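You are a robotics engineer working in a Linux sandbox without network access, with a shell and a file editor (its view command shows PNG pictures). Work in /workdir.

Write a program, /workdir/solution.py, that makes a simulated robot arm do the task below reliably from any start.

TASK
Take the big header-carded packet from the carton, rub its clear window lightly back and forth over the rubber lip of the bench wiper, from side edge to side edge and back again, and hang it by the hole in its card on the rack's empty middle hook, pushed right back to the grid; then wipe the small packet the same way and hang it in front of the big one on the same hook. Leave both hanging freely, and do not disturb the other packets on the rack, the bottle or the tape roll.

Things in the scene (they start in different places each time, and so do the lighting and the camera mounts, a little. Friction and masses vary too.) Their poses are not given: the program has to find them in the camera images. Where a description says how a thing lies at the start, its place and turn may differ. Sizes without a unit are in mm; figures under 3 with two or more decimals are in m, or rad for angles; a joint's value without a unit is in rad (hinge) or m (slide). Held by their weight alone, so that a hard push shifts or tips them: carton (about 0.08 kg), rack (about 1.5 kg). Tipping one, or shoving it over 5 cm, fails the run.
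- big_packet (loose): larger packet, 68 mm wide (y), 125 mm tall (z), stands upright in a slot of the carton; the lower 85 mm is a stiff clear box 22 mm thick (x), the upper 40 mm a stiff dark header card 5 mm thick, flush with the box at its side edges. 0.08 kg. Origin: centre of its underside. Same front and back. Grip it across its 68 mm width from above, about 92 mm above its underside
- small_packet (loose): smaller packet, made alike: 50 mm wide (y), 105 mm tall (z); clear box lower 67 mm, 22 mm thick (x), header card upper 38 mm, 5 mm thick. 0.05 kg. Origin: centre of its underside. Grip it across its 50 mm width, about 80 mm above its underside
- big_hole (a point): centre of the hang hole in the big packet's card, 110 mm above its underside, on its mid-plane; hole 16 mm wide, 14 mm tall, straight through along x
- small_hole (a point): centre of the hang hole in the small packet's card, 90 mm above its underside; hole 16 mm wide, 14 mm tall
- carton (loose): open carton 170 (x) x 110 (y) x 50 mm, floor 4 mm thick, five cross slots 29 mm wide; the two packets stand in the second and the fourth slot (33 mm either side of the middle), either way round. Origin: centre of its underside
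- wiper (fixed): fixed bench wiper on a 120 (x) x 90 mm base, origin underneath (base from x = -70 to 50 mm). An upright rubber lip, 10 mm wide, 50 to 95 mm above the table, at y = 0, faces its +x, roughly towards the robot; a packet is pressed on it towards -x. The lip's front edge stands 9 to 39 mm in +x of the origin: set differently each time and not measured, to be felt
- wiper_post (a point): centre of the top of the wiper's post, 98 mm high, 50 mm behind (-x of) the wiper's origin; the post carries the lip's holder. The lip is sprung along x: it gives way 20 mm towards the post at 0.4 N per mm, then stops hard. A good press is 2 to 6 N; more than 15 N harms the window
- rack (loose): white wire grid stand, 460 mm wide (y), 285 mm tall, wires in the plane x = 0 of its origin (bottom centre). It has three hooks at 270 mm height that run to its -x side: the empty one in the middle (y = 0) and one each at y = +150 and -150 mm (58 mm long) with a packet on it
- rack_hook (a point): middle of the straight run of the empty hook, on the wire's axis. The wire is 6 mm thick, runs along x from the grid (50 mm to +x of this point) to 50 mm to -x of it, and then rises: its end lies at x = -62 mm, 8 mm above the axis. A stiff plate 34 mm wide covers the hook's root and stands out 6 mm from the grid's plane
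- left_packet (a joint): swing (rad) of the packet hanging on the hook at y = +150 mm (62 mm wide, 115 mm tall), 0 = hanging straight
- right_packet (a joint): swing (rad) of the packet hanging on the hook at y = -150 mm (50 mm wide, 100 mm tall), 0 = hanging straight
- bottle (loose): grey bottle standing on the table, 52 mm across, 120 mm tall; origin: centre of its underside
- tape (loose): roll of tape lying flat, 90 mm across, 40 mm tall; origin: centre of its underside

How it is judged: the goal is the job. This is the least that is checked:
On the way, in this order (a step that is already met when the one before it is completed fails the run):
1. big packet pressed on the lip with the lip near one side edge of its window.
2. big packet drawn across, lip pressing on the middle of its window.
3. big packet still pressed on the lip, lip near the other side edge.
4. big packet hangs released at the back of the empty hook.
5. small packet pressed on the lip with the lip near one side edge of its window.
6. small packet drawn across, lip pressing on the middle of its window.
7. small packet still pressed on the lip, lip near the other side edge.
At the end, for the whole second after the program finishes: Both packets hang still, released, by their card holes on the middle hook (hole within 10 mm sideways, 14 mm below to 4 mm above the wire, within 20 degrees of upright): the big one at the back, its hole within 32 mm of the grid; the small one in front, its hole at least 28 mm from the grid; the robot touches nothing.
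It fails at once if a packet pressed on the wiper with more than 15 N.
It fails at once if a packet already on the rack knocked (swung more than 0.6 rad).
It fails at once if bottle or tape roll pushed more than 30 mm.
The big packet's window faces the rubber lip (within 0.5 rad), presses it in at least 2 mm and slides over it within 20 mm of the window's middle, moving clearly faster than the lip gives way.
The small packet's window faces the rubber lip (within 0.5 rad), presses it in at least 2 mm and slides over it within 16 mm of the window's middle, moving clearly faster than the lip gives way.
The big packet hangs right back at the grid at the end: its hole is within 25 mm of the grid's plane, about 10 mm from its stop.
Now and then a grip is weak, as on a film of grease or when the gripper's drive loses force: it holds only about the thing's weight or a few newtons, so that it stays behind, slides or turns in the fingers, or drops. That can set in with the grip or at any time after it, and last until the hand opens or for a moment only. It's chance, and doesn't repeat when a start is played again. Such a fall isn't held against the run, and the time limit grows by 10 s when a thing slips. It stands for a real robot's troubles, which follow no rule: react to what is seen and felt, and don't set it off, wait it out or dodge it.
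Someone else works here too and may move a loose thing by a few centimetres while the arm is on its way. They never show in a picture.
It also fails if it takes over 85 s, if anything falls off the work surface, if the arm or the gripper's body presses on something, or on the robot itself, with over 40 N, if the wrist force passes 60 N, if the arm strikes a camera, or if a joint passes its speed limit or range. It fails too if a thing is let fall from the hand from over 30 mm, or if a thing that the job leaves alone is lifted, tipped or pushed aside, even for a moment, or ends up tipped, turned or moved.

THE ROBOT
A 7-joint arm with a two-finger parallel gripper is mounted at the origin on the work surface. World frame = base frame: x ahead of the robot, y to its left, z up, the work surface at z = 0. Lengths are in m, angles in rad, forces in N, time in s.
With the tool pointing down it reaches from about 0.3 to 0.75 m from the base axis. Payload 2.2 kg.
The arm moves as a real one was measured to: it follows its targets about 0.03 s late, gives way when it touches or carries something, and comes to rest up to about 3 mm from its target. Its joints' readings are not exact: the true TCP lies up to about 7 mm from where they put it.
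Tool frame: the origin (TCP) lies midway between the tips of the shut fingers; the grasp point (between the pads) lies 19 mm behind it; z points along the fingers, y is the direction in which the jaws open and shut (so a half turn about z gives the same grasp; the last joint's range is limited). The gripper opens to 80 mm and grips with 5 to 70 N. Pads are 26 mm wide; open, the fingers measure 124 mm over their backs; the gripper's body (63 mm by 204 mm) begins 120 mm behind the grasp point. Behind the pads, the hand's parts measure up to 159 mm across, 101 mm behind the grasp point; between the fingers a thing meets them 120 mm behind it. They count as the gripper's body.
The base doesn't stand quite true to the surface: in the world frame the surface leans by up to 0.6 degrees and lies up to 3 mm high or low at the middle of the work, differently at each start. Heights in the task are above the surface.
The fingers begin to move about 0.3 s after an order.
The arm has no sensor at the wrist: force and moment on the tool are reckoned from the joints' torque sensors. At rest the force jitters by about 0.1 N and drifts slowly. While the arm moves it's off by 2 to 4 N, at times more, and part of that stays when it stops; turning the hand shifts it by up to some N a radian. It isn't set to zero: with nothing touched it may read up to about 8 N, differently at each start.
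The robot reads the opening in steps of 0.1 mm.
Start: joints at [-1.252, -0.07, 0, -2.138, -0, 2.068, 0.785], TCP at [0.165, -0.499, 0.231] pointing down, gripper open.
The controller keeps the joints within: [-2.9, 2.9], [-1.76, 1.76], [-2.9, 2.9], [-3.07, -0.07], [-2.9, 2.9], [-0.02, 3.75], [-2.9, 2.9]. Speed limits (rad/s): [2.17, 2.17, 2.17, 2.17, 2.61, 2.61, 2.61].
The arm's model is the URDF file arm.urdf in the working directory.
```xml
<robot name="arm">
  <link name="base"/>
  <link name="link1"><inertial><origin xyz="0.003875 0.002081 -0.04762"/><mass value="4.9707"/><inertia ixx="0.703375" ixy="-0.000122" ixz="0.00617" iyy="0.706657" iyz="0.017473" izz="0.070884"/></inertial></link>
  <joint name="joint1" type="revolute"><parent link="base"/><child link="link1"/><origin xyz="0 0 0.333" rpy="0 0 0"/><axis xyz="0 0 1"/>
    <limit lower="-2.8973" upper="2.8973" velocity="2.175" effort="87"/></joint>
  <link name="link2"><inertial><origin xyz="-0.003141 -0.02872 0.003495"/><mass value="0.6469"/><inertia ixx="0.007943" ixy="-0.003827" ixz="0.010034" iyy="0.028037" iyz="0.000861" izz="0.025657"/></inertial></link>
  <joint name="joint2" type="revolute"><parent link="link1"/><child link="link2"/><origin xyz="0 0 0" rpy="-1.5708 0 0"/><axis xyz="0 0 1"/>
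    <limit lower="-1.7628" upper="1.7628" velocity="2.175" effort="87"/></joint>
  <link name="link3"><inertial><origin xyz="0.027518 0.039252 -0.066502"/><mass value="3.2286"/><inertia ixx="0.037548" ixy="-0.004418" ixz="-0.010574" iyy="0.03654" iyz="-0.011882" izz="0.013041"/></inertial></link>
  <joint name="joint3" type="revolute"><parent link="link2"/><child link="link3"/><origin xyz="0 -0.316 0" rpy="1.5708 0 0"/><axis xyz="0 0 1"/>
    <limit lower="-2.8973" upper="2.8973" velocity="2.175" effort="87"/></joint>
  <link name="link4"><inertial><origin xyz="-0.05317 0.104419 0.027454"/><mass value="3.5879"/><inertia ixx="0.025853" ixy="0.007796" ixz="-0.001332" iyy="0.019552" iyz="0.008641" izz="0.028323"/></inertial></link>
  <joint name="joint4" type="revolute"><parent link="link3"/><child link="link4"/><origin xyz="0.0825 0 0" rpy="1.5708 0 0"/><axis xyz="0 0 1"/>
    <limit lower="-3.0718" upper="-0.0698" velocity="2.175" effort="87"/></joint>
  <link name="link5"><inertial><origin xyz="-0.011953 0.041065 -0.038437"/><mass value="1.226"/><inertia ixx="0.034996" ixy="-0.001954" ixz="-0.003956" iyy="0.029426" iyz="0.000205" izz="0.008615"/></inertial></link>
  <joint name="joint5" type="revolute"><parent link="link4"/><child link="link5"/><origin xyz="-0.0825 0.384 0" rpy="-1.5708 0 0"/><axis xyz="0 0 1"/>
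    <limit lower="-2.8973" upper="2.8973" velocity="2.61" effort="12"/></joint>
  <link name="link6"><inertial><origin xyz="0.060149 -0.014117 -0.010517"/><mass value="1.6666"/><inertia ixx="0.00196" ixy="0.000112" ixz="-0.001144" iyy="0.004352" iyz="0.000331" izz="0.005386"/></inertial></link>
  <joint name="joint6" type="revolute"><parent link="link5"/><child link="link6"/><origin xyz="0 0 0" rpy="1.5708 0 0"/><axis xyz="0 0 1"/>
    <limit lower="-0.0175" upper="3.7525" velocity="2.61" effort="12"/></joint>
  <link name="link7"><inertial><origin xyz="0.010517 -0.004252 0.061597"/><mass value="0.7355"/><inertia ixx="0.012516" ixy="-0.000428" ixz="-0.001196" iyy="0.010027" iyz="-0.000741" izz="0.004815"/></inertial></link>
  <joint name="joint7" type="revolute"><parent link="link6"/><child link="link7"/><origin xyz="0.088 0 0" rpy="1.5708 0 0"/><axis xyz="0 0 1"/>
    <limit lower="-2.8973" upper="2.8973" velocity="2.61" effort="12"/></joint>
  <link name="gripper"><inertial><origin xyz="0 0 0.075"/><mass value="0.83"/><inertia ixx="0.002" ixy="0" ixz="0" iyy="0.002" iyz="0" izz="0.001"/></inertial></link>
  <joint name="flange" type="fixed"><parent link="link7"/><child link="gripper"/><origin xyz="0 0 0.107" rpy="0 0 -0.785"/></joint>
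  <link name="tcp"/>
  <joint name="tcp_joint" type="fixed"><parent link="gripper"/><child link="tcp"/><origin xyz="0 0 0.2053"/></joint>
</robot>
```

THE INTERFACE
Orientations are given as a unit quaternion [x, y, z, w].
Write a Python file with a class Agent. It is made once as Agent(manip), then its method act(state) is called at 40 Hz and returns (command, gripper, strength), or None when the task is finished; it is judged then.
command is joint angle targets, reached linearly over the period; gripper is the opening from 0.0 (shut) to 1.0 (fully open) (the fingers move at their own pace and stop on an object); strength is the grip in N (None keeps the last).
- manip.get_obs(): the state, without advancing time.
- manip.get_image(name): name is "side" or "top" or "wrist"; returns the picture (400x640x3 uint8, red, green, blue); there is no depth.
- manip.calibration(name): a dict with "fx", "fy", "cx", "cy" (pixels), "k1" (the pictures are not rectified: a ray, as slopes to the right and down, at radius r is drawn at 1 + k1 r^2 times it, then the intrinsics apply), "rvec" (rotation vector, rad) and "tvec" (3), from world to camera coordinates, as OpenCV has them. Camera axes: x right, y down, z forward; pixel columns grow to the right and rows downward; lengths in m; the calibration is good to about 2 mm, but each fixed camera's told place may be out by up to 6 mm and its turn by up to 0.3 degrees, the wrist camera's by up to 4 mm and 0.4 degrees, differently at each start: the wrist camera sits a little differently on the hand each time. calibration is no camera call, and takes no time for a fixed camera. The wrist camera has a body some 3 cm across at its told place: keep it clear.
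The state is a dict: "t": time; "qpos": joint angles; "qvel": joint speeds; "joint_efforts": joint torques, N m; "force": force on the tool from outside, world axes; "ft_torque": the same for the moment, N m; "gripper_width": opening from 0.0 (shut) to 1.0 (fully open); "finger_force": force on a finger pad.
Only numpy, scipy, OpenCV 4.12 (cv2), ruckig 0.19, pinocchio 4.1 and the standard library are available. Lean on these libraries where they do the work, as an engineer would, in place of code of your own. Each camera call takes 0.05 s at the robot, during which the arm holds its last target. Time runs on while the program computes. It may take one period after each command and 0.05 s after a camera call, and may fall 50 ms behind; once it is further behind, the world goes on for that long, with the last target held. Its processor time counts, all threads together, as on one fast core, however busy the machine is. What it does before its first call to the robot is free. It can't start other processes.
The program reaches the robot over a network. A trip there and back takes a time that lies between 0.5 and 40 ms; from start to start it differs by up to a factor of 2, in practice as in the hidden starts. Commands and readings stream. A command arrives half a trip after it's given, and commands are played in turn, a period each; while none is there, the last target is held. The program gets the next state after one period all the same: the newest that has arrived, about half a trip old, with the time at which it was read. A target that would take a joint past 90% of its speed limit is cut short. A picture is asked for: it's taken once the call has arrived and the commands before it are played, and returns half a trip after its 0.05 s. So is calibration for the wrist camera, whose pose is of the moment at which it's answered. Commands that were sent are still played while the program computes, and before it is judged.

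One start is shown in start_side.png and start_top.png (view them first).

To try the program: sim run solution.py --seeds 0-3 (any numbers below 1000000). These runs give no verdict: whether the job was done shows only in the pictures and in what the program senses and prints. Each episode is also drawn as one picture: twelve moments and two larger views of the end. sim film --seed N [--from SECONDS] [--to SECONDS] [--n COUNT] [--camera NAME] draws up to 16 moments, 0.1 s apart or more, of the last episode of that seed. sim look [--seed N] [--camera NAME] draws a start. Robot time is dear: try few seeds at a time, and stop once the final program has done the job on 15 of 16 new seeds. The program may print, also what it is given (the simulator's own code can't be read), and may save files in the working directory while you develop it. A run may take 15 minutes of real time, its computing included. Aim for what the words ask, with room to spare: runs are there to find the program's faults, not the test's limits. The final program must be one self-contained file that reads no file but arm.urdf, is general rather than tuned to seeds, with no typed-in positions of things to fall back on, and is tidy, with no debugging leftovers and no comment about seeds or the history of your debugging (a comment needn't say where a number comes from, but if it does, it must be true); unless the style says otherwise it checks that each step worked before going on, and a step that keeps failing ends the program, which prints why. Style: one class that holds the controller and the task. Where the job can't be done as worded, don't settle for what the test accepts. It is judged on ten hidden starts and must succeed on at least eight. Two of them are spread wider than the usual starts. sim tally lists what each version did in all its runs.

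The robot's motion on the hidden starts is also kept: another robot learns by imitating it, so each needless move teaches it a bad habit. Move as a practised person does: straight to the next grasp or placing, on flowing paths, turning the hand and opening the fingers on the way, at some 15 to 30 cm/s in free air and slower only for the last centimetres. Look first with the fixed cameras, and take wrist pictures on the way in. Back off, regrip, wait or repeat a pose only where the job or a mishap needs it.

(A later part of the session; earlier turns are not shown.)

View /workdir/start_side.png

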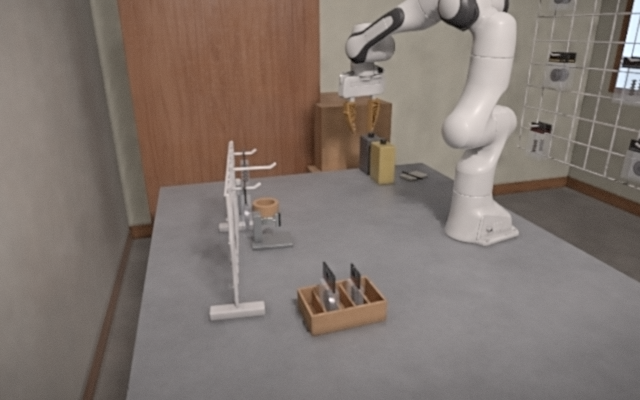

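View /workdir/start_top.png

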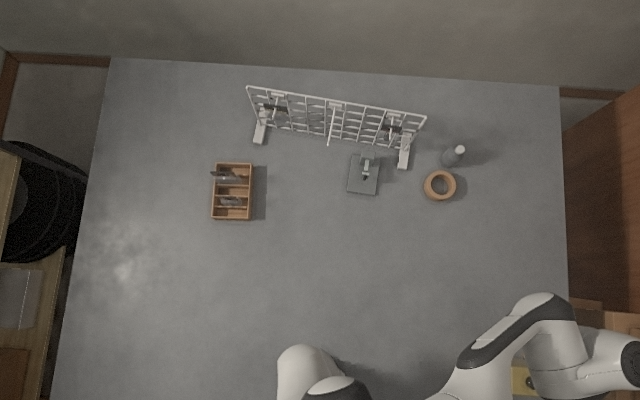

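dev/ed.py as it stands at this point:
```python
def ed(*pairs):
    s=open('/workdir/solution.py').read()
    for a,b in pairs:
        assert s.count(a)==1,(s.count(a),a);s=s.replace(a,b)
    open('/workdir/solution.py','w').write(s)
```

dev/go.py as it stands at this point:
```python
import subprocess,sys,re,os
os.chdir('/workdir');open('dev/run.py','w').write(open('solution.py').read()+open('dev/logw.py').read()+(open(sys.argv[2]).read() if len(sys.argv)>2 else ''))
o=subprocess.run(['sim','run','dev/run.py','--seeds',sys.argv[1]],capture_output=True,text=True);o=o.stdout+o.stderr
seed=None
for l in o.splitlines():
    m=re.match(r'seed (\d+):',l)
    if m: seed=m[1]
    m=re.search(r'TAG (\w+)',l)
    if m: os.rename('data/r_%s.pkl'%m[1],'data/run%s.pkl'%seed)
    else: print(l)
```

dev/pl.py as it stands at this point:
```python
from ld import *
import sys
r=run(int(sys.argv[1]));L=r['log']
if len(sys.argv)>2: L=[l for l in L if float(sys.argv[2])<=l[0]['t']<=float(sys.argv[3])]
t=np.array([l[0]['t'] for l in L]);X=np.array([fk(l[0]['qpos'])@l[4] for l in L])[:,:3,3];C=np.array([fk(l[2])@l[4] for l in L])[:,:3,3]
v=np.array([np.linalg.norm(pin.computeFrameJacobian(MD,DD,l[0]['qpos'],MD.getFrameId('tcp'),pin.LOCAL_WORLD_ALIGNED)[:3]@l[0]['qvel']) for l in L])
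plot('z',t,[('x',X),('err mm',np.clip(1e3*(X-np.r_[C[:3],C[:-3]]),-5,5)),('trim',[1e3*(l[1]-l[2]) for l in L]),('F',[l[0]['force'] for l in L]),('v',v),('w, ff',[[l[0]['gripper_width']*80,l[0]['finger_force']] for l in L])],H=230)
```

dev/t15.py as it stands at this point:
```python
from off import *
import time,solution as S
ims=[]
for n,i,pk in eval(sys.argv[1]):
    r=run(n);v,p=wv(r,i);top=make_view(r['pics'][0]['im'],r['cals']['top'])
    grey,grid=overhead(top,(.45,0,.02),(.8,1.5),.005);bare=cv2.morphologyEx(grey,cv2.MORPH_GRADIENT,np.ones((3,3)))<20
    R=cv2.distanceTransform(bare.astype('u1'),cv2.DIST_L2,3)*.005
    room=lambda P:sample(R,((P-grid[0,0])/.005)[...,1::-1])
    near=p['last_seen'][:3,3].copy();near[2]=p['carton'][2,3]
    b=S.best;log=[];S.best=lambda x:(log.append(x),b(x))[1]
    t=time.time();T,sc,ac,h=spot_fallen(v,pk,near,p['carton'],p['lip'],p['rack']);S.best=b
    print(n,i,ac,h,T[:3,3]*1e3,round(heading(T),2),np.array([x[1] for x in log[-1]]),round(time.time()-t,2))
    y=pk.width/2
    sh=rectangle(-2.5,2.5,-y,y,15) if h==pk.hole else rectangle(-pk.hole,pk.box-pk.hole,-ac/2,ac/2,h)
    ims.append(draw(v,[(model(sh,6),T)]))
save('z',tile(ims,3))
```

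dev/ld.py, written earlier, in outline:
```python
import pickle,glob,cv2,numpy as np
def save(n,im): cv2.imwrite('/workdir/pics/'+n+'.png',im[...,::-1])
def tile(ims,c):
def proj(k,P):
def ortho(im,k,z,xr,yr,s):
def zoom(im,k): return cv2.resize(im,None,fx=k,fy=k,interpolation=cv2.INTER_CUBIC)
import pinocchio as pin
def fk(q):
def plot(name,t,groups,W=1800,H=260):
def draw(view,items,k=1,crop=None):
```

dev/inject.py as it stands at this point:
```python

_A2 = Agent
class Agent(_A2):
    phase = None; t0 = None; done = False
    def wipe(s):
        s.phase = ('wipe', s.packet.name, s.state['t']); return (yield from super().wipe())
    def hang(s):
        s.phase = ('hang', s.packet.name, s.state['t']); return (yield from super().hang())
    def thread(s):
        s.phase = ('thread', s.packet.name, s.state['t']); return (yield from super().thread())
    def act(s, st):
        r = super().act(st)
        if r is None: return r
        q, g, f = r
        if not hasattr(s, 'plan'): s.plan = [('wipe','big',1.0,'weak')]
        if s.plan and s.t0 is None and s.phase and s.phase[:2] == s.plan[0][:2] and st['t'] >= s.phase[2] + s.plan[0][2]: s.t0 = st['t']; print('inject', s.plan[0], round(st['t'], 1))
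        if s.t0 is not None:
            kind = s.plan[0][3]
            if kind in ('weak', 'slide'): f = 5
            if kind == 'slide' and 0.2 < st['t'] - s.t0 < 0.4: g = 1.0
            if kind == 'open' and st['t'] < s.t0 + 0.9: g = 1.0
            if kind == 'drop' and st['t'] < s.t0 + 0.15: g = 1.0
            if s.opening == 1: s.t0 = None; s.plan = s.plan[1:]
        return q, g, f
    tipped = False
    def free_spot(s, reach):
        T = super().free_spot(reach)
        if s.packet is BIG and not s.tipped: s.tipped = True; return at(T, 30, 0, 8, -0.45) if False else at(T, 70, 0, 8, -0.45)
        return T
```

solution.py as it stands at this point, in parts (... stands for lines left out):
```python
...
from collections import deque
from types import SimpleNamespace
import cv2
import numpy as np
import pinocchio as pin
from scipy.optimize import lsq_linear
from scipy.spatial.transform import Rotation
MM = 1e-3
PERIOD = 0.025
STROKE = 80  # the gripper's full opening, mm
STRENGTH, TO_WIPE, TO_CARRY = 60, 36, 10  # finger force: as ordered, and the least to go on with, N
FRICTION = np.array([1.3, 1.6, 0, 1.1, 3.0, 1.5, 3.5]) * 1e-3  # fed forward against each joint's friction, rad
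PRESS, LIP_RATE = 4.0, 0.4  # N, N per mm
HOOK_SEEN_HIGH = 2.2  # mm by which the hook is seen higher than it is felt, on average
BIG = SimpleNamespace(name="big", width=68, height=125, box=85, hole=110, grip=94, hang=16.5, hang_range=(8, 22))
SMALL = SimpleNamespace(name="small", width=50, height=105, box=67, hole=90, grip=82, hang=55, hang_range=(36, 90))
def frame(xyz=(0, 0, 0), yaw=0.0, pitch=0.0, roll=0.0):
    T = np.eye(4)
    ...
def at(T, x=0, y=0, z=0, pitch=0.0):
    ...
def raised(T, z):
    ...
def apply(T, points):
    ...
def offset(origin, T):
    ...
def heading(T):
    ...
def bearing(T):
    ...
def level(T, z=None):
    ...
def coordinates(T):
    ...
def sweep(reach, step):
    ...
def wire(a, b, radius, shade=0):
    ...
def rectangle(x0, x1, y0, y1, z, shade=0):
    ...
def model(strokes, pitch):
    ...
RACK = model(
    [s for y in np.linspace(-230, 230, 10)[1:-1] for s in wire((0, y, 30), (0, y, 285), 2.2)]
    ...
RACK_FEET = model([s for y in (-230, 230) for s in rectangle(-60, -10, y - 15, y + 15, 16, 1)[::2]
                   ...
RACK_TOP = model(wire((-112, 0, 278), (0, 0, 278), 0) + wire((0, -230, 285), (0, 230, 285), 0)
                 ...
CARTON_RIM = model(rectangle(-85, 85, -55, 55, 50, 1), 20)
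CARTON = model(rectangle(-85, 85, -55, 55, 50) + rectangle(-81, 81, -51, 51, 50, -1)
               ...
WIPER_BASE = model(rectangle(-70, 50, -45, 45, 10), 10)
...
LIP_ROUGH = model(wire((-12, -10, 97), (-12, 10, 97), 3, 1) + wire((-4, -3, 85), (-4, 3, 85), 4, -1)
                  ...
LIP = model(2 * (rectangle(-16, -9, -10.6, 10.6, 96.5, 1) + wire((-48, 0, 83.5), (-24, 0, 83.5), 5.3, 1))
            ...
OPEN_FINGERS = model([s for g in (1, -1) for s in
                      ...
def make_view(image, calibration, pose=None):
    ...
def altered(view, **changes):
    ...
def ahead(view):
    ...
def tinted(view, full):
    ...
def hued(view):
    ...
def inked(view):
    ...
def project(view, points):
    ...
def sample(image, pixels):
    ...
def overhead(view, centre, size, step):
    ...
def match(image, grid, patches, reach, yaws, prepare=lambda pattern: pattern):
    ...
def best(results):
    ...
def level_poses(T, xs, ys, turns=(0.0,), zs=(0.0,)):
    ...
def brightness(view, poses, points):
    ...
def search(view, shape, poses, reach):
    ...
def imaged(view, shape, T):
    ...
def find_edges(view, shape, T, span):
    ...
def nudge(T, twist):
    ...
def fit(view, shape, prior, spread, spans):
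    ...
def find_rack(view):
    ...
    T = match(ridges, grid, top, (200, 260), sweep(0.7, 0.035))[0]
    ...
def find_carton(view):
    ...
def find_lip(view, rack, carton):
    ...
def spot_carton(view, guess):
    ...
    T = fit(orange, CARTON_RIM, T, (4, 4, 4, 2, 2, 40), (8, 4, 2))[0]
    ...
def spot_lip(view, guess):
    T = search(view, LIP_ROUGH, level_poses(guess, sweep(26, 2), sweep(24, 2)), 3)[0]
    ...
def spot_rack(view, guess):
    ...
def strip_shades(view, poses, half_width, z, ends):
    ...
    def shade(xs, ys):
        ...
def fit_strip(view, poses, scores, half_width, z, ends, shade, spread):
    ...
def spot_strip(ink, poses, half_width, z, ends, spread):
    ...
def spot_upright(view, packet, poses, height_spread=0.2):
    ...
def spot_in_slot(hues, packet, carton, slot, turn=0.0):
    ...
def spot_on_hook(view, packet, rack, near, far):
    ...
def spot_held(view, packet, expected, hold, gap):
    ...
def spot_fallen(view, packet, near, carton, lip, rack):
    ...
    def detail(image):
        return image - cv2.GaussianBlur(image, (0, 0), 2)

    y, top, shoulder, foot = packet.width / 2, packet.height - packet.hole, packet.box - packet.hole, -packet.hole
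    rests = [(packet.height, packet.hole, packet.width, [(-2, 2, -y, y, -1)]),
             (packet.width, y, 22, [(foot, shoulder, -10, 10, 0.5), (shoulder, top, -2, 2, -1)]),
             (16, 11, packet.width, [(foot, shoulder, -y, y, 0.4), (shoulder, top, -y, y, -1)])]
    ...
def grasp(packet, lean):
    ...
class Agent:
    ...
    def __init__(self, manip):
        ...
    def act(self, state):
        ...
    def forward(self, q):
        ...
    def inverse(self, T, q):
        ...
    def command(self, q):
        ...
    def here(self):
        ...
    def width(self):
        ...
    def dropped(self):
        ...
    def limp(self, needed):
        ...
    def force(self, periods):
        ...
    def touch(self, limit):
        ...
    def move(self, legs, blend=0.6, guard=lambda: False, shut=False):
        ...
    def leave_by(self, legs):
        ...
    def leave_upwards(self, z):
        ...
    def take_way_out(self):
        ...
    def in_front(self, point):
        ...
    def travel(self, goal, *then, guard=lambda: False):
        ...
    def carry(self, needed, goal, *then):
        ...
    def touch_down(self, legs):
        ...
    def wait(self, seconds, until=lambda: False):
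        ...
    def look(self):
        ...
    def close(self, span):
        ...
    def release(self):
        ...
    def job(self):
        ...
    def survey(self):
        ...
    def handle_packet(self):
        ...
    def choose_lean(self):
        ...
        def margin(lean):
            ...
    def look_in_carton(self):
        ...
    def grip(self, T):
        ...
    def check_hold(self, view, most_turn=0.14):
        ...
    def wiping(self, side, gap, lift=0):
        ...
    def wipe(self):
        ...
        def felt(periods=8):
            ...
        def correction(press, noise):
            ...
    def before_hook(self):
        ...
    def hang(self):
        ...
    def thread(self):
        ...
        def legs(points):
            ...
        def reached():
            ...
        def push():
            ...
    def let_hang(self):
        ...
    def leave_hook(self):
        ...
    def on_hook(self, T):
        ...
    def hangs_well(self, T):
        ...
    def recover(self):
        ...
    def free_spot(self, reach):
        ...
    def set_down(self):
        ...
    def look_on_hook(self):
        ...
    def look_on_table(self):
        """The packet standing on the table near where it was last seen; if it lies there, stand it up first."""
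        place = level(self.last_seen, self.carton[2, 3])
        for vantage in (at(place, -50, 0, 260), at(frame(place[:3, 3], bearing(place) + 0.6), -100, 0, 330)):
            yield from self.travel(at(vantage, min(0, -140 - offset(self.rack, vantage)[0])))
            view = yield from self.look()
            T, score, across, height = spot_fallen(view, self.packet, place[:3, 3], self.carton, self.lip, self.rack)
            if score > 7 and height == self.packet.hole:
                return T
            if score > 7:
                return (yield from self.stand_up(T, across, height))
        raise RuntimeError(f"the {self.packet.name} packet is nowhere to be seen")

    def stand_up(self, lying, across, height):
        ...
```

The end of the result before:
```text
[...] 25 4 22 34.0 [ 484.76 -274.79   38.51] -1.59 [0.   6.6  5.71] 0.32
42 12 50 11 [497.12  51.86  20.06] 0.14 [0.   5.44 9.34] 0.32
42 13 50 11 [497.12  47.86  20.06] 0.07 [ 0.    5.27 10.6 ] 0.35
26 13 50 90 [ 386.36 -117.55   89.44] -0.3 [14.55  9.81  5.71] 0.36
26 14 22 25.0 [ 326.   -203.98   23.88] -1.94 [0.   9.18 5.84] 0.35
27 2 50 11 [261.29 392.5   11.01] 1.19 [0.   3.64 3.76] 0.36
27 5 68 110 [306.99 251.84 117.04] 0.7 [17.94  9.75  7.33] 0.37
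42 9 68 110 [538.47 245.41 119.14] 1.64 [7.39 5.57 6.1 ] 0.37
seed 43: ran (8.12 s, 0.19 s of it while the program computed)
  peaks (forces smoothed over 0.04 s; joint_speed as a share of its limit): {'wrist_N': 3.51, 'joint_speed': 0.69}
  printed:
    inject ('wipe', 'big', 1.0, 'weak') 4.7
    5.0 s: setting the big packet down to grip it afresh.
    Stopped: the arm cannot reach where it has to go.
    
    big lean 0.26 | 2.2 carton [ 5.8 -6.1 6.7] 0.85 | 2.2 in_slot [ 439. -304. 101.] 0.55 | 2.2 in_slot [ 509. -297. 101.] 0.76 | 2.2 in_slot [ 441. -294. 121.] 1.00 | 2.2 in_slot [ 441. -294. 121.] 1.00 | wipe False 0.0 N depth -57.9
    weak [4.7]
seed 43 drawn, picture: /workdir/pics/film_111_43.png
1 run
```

```bash
cd /workdir/dev; python3 - <<'E'
from ed import ed
ed(('''            if score > 7 and height == self.packet.hole:
                return T
            if score > 7:
                return (yield from self.stand_up(T, across, height))
''','''            if score > 7.6:
                return T if height == self.packet.hole else (yield from self.stand_up(T, across, height))
'''))
E
sed -i "s/at(T, 70, 0, 8, -0.45)/at(T @ frame(yaw=1.4), 0, 0, 8, 0.5)/" inject.py; python3 go.py 43 dev/inject.py; cd ..; sim film --seed 43 --from 9 --to 33 --n 16
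```

```text
seed 43: ran (40.39 s, 0.59 s of it while the program computed)
  peaks (forces smoothed over 0.04 s; joint_speed as a share of its limit): {'wrist_N': 4.88, 'joint_speed': 0.42}
  printed:
    3.9 s: setting the big packet down to grip it afresh.
    inject ('wipe', 'big', 1.0, 'weak') 4.7
    23.4 s: setting the small packet down to grip it afresh.
    Both packets are wiped and hung.
    
    big lean 0.26 | 2.1 carton [ 5.8 -6.1 6.8] 0.83 | 2.1 in_slot [ 439. -304. 101.] 0.56 | 2.1 in_slot [ 509. -297. 101.] 0.77 | 2.1 in_slot [ 441. -294. 121.] 1.01 | 2.1 in_slot [ 441. -294. 121.] 1.01 | wipe False 0.0 N depth -40.1 | 
    big lean 0.26 | 6.2 carton [-0.1 -0.4 -0. ] 0.83 | 6.2 in_slot [ 440. -293. 121.] 0.84 | 10.3 lip [-1.5 8. -0. ] 0.96 | 10.3 held [-0.5 0.4 0.6] 1.72 | wipe True 3.8 N depth 11.0 | 15.7 rack [ 3.9 -10.2 -1.5] 0.72 | 15.7 held [-0.2 0.3 -0.6] 2.11 | thread True [-1.1 0.5 -1. ] | 18.4 held [-0.3 0.3 -0.7] 2.27 | 19.0 on_hook [-17.2  0.3 263.8] 2.30 | 
    small lean 0.26 | 21.5 carton [ 0. -0.1 -1.1] 0.91 | 21.5 in_slot [ 510. -297. 100.] 0.69 | wipe False 0.0 N depth 6.5 | 
    small lean 0.26 | 25.7 carton [ 0.  0.1 -0. ] 0.92 | 25.7 in_slot [ 509. -296. 100.] 0.87 | 30.1 lip [-0.3 0.2 -0.3] 0.93 | 30.1 held [-0.7 0.6 -0.2] 2.62 | wipe True 4.0 N depth 11.0 | 35.2 rack [ 0.1 -0.4 -0. ] 0.71 | 35.2 held [ 0.4 -0.1 2. ] 2.52 | thread True [-1.8 0.6 -0. ] | 37.5 held [ 0.4 -0.1 1.9] 2.44 | 38.1 on_hook [-5.560e+01 1.000e-01 2.638e+02] 2.53
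    weak [3.8, 23.3]
seed 43 drawn, picture: /workdir/pics/film_112_43.png
1 run
picture: /workdir/pics/part_3_43.png
```

```bash
cd /workdir/dev; python3 go.py 43 dev/inject.py; cd ..; sim film --seed 43 --from 9 --to 33 --n 16
```

```text
seed 43: ran (45.13 s, 1.9 s of it while the program computed)
  peaks (forces smoothed over 0.04 s; joint_speed as a share of its limit): {'wrist_N': 18.61, 'joint_speed': 0.51}
  printed:
    inject ('wipe', 'big', 1.0, 'weak') 4.6
    4.9 s: setting the big packet down to grip it afresh.
    Stopped: the big packet could not be wiped and hung in five tries.
    
    big lean 0.26 | 2.1 carton [ 5.8 -6.1 6.8] 0.83 | 2.1 in_slot [ 439. -304. 101.] 0.56 | 2.1 in_slot [ 509. -297. 101.] 0.77 | 2.1 in_slot [ 441. -294. 121.] 1.01 | 2.1 in_slot [ 441. -294. 121.] 1.01 | wipe False 0.0 N depth -57.7 | 8.0 held [0.1 0.8 2.3] 0.43 | 
    big lean 0.26 | 12.1 upright [413. 158. 117.] -0.04 | 12.1 fallen [460. 205. 41.] 6.38 | 13.9 upright [404. 148. 117.] -0.09 | 13.9 fallen [372. 209. 18.] 7.66 | 
    big lean 0.26 | 23.8 upright [274. 323. 117.] -0.03 | 23.8 fallen [338. 205. 18.] 10.50 | 
    big lean 0.26 | 33.0 upright [397. 166. 117.] -0.05 | 33.0 fallen [340. 205. 18.] 9.72 | 
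    big lean 0.26 | 40.0 upright [400. 162. 117.] -0.03 | 40.0 fallen [338. 203. 18.] 9.89
    weak [4.6]
seed 43 drawn, picture: /workdir/pics/film_113_43.png
1 run
picture: /workdir/pics/part_4_43.png
```

```bash
cd /workdir/dev; python3 pl.py 43 8 45; python3 t15.py "[(43,i,BIG) for i in (4,5,6,7)]" ; cp ../pics/z.png ../pics/a.png;  python3 pl.py 43 8 45
```

View /workdir/pics/a.png

View /workdir/pics/z.png

```text
43 4 22 34.0 [459.83 204.7   40.76] 0.21 [0.   6.38 6.35] 0.35
43 5 68 11 [371.83 208.7   17.76] -1.38 [0.   5.37 7.66] 0.33
43 6 68 11 [337.83 204.7   17.76] 2.1 [ 0.    6.84 10.5 ] 0.34
43 7 68 11 [339.83 204.7   17.76] 2.1 [0.   6.09 9.72] 0.33
```

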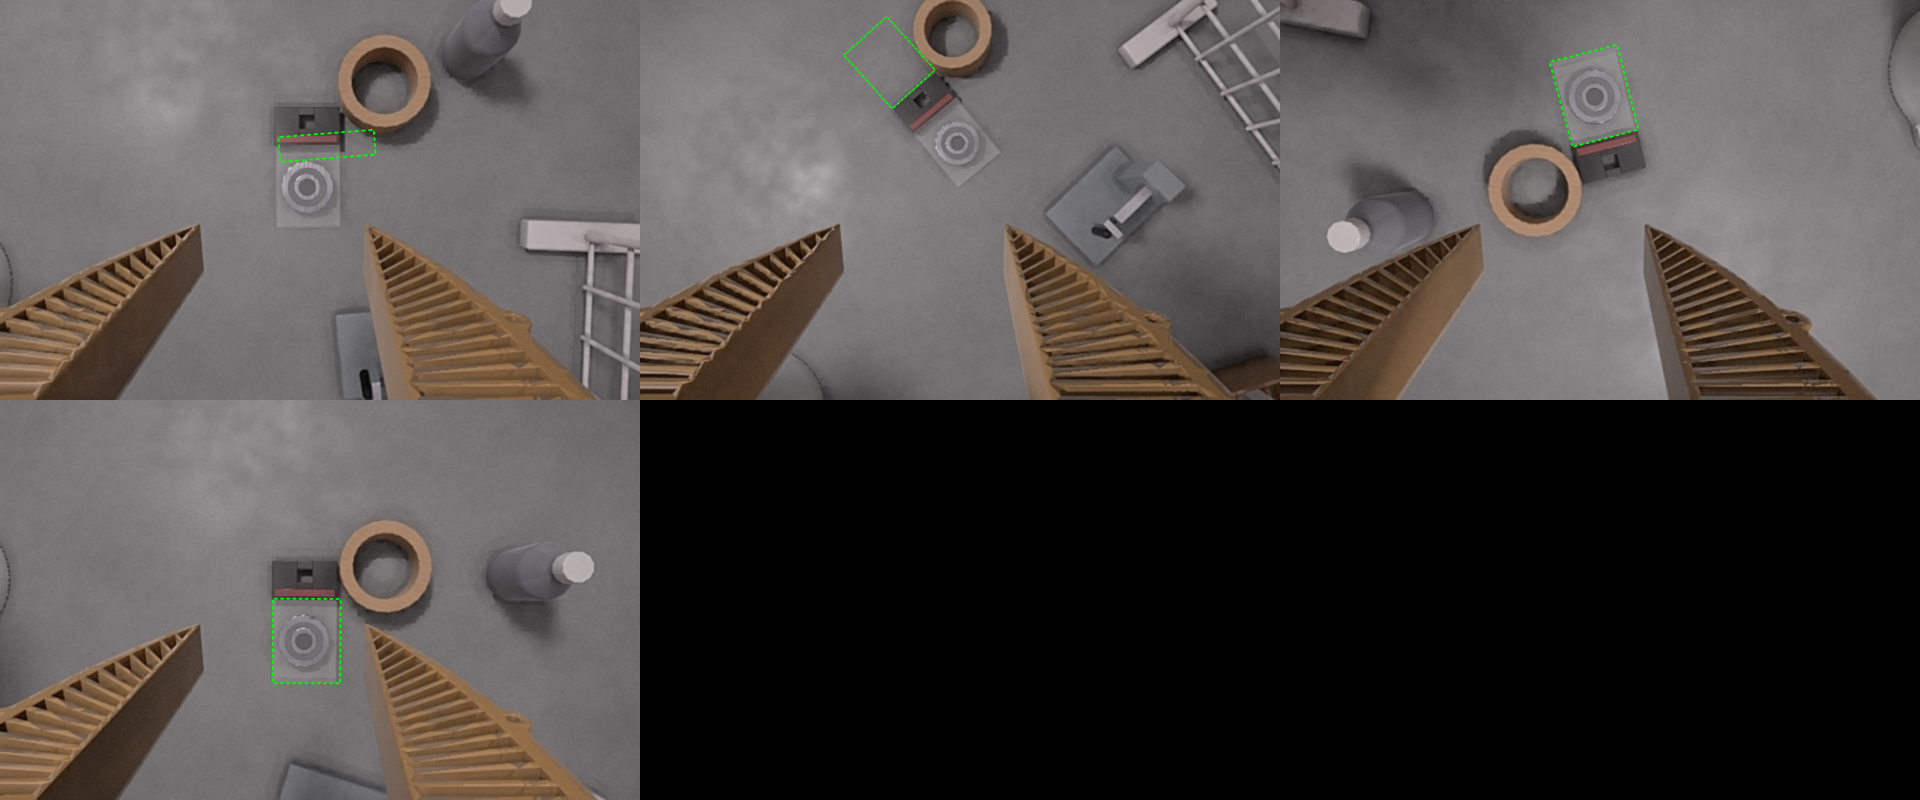

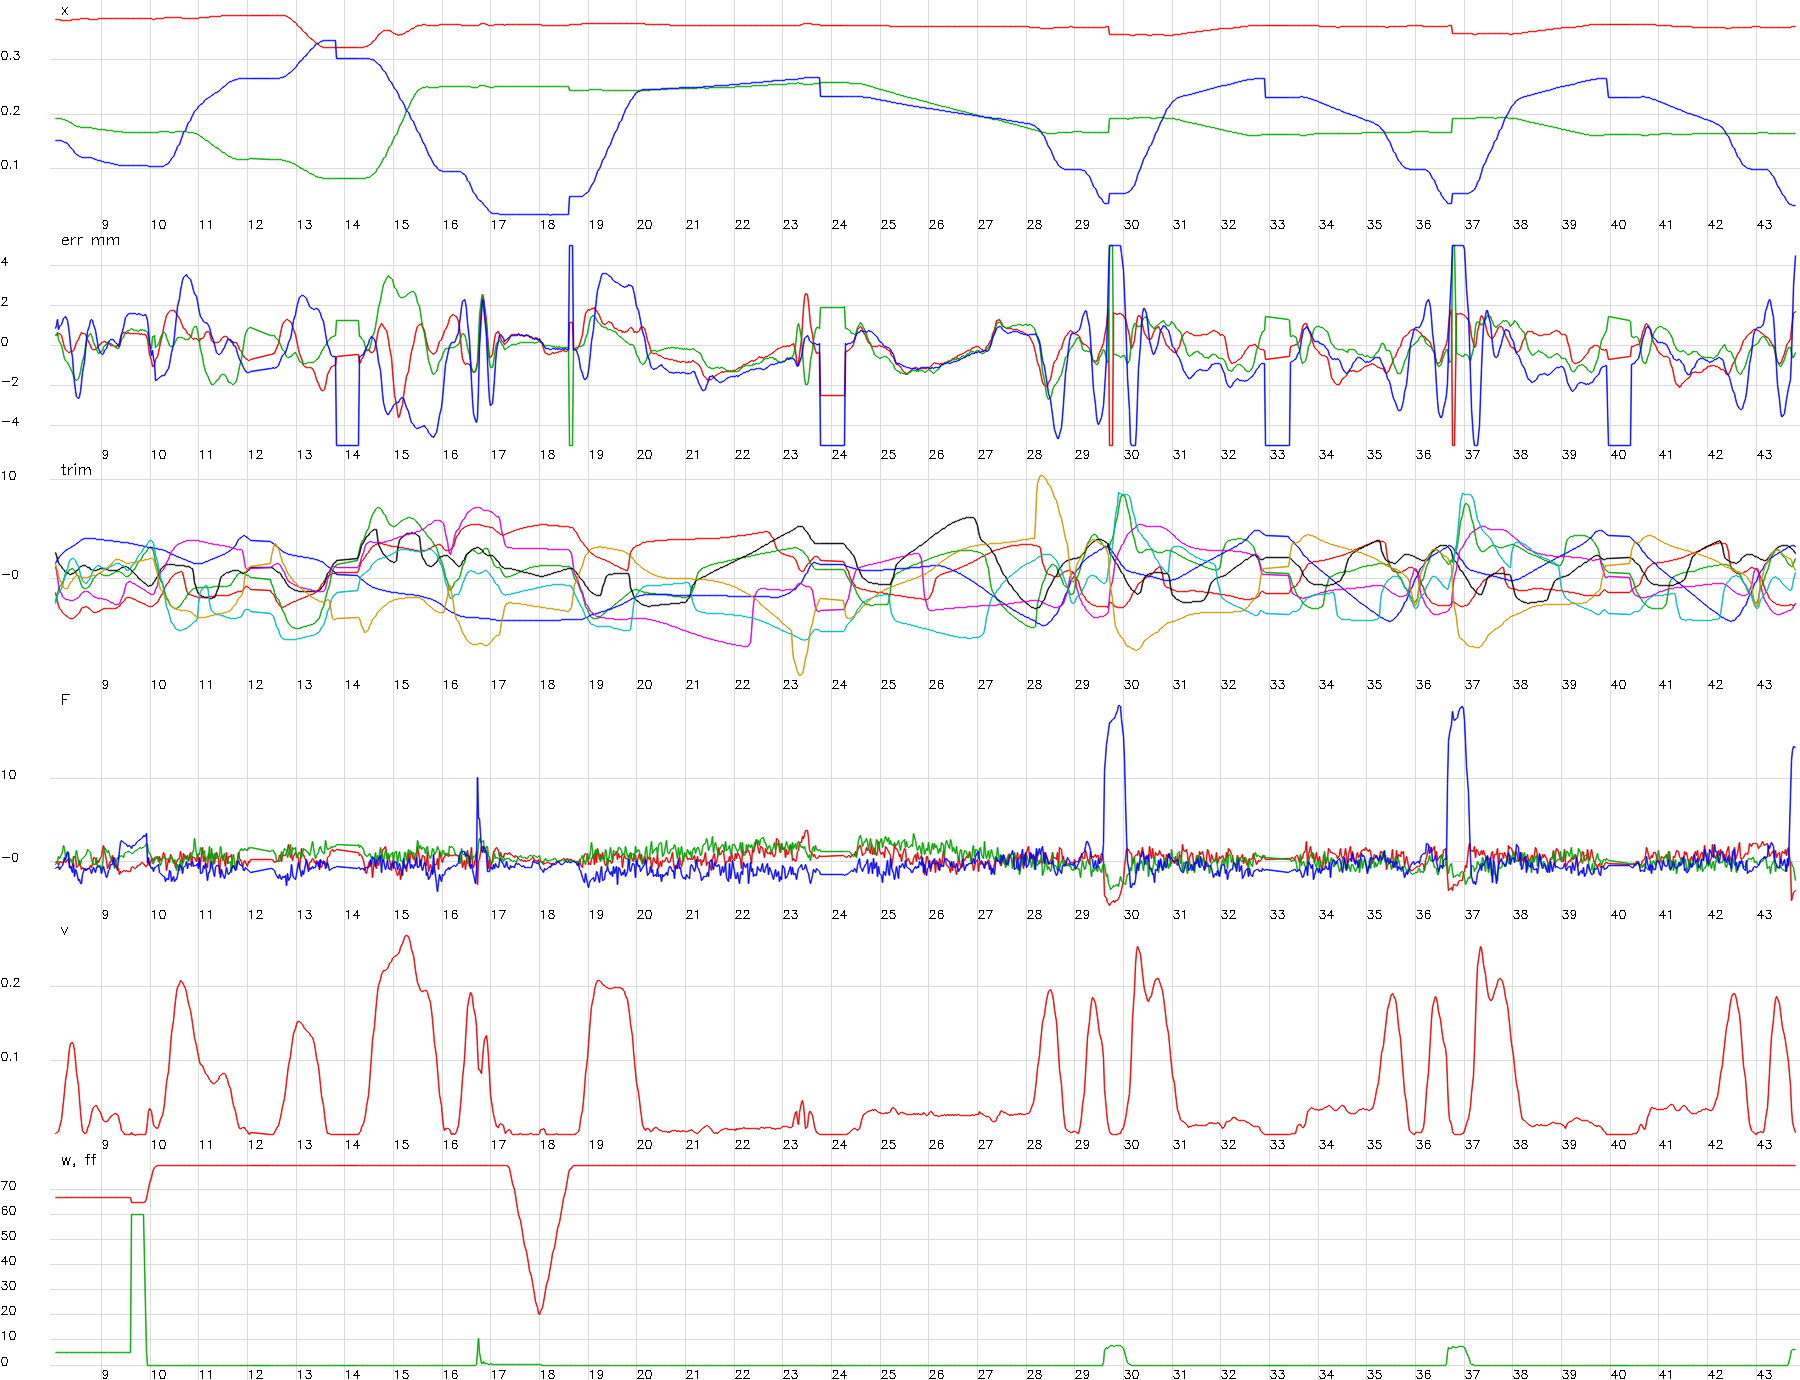

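```bash
cd /workdir/dev; cp data/run43.pkl data/run943.pkl 2>/dev/null || cp ../data/run43.pkl ../data/run943.pkl; python3 - <<'E'
from ed import ed
ed(('[(foot, shoulder, -y, y, 0.4), (shoulder, top, -y, y, -1)]','[(foot, shoulder, -y, y, 0.7), (shoulder, top, -y, y, -0.4), (shoulder + 10, top, -y, y, -1)]'))
E
python3 t15.py "[(943,i,BIG) for i in (4,5,6,7)]+[(25,3,BIG),(25,4,BIG),(42,12,SMALL),(42,13,SMALL),(26,14,SMALL),(42,9,BIG)]"; sed -i "s/yaw=1.4/yaw=-1.3/" inject.py;  python3 go.py 39 dev/inject.py
```

```text
943 4 68 11 [369.83 220.7   17.76] 1.75 [0.   6.38 7.56] 0.36
943 5 68 11 [369.83 220.7   17.76] 1.68 [0.   5.37 9.5 ] 0.36
943 6 68 11 [335.83 204.7   17.76] 2.1 [ 0.    6.84 11.28] 0.35
943 7 68 11 [339.83 204.7   17.76] 2.1 [ 0.    6.09 11.27] 0.35
25 3 22 34.0 [ 502.76 -200.79   38.51] 1.54 [0.   9.93 5.52] 0.34
25 4 22 34.0 [ 484.76 -274.79   38.51] -1.59 [0.   6.6  5.28] 0.36
42 12 50 11 [497.12  51.86  20.06] 0.14 [ 0.    5.44 11.04] 0.34
42 13 50 11 [497.12  47.86  20.06] 0.07 [ 0.    5.27 11.62] 0.34
26 14 22 25.0 [ 326.   -203.98   23.88] -1.94 [0.   9.18 5.8 ] 0.33
42 9 68 110 [538.47 245.41 119.14] 1.64 [7.39 5.57 4.53] 0.33
seed 39: ran (84.4 s, 2.07 s of it while the program computed)
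  peaks (forces smoothed over 0.04 s; joint_speed as a share of its limit): {'wrist_N': 7.05, 'joint_speed': 1.01}
  printed:
    inject ('wipe', 'big', 1.0, 'weak') 6.6
    6.9 s: setting the big packet down to grip it afresh.
    39.1 s: the big packet slipped out of the fingers.
    
    big lean 0.41 | 3.9 carton [2.3 3.8 6.2] 0.77 | 3.9 in_slot [354. 248. 100.] 0.88 | 3.9 in_slot [420. 238. 120.] 0.64 | 3.9 in_slot [426. 228. 100.] 0.30 | 3.9 in_slot [420. 238. 120.] 0.64 | wipe False 0.0 N depth -70.5 | 9.7 held [14. -0. 0.] -0.01 | 
    big lean 0.41 | 13.8 upright [ 553. -201. 116.] 0.13 | 13.8 fallen [ 418. -150.  17.] 6.70 | 17.2 upright [ 355. -124. 116.] -0.06 | 17.2 fallen [ 412. -154.  17.] 9.37 | 
    big lean 0.41 | 32.0 upright [ 299. -269. 116.] 0.93 | 32.0 fallen [ 299. -269. 116.] 13.66 | 37.5 lip [-0.8 3.6 -1. ] 0.87 | 37.5 held [ 1.8 -0.7 -7.5] 1.07 | wipe False 1.0 N depth 11.0 | 
    big lean 0.41 | 41.1 upright [377. 24. 116.] -0.32 | 41.1 fallen [356. 39. 17.] 12.60 | 
    big lean 0.41 | 59.9 upright [ 297. -266. 116.] 0.71 | 59.9 fallen [ 297. -266. 116.] 13.00 | 65.0 lip [ 0.1 0.2 -0.5] 0.91 | 65.0 held [ 2.  0.1 -7.3] 1.25 | wipe True 2.8 N depth 11.0 | 70.2 rack [ 2.6 2.9 -0.3] 0.82 | 70.2 held [ 0.  0.1 -7.3] 1.24 | thread True [-1.9 -0.3 -0.1] | 73.0 held [-0.1 -1. -4.1] 1.11 | 73.6 on_hook [-16.8 -0.6 263.8] 0.94 | 
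    small lean 0.41 | 76.0 carton [ 0.2 -0.2 0.1] 0.80 | 76.0 in_slot [354. 247. 100.] 1.04 | 80.1 lip [ 0. -1.1 -0.2] 0.89 | 80.1 held [-0.2 0.1 -3.6] 1.04
    weak [6.7, 35.4]
seed 39 drawn, picture: /workdir/pics/film_114_39.png
1 run
```

```bash
cd /workdir/dev; python3 -c "
from ld import *
L=run(39)['log'];t=np.array([l[0]['t'] for l in L]);v=np.array([l[0]['qvel'] for l in L]);q=np.array([l[2] for l in L]);m=t<66
plot('a',t[m],[('q',q[m]),('v',v[m]),('cmd v',np.gradient(q,axis=0)[m]*40)])"; python3 pl.py 39 32 42
```

View /workdir/pics/a.png

View /workdir/pics/z.png

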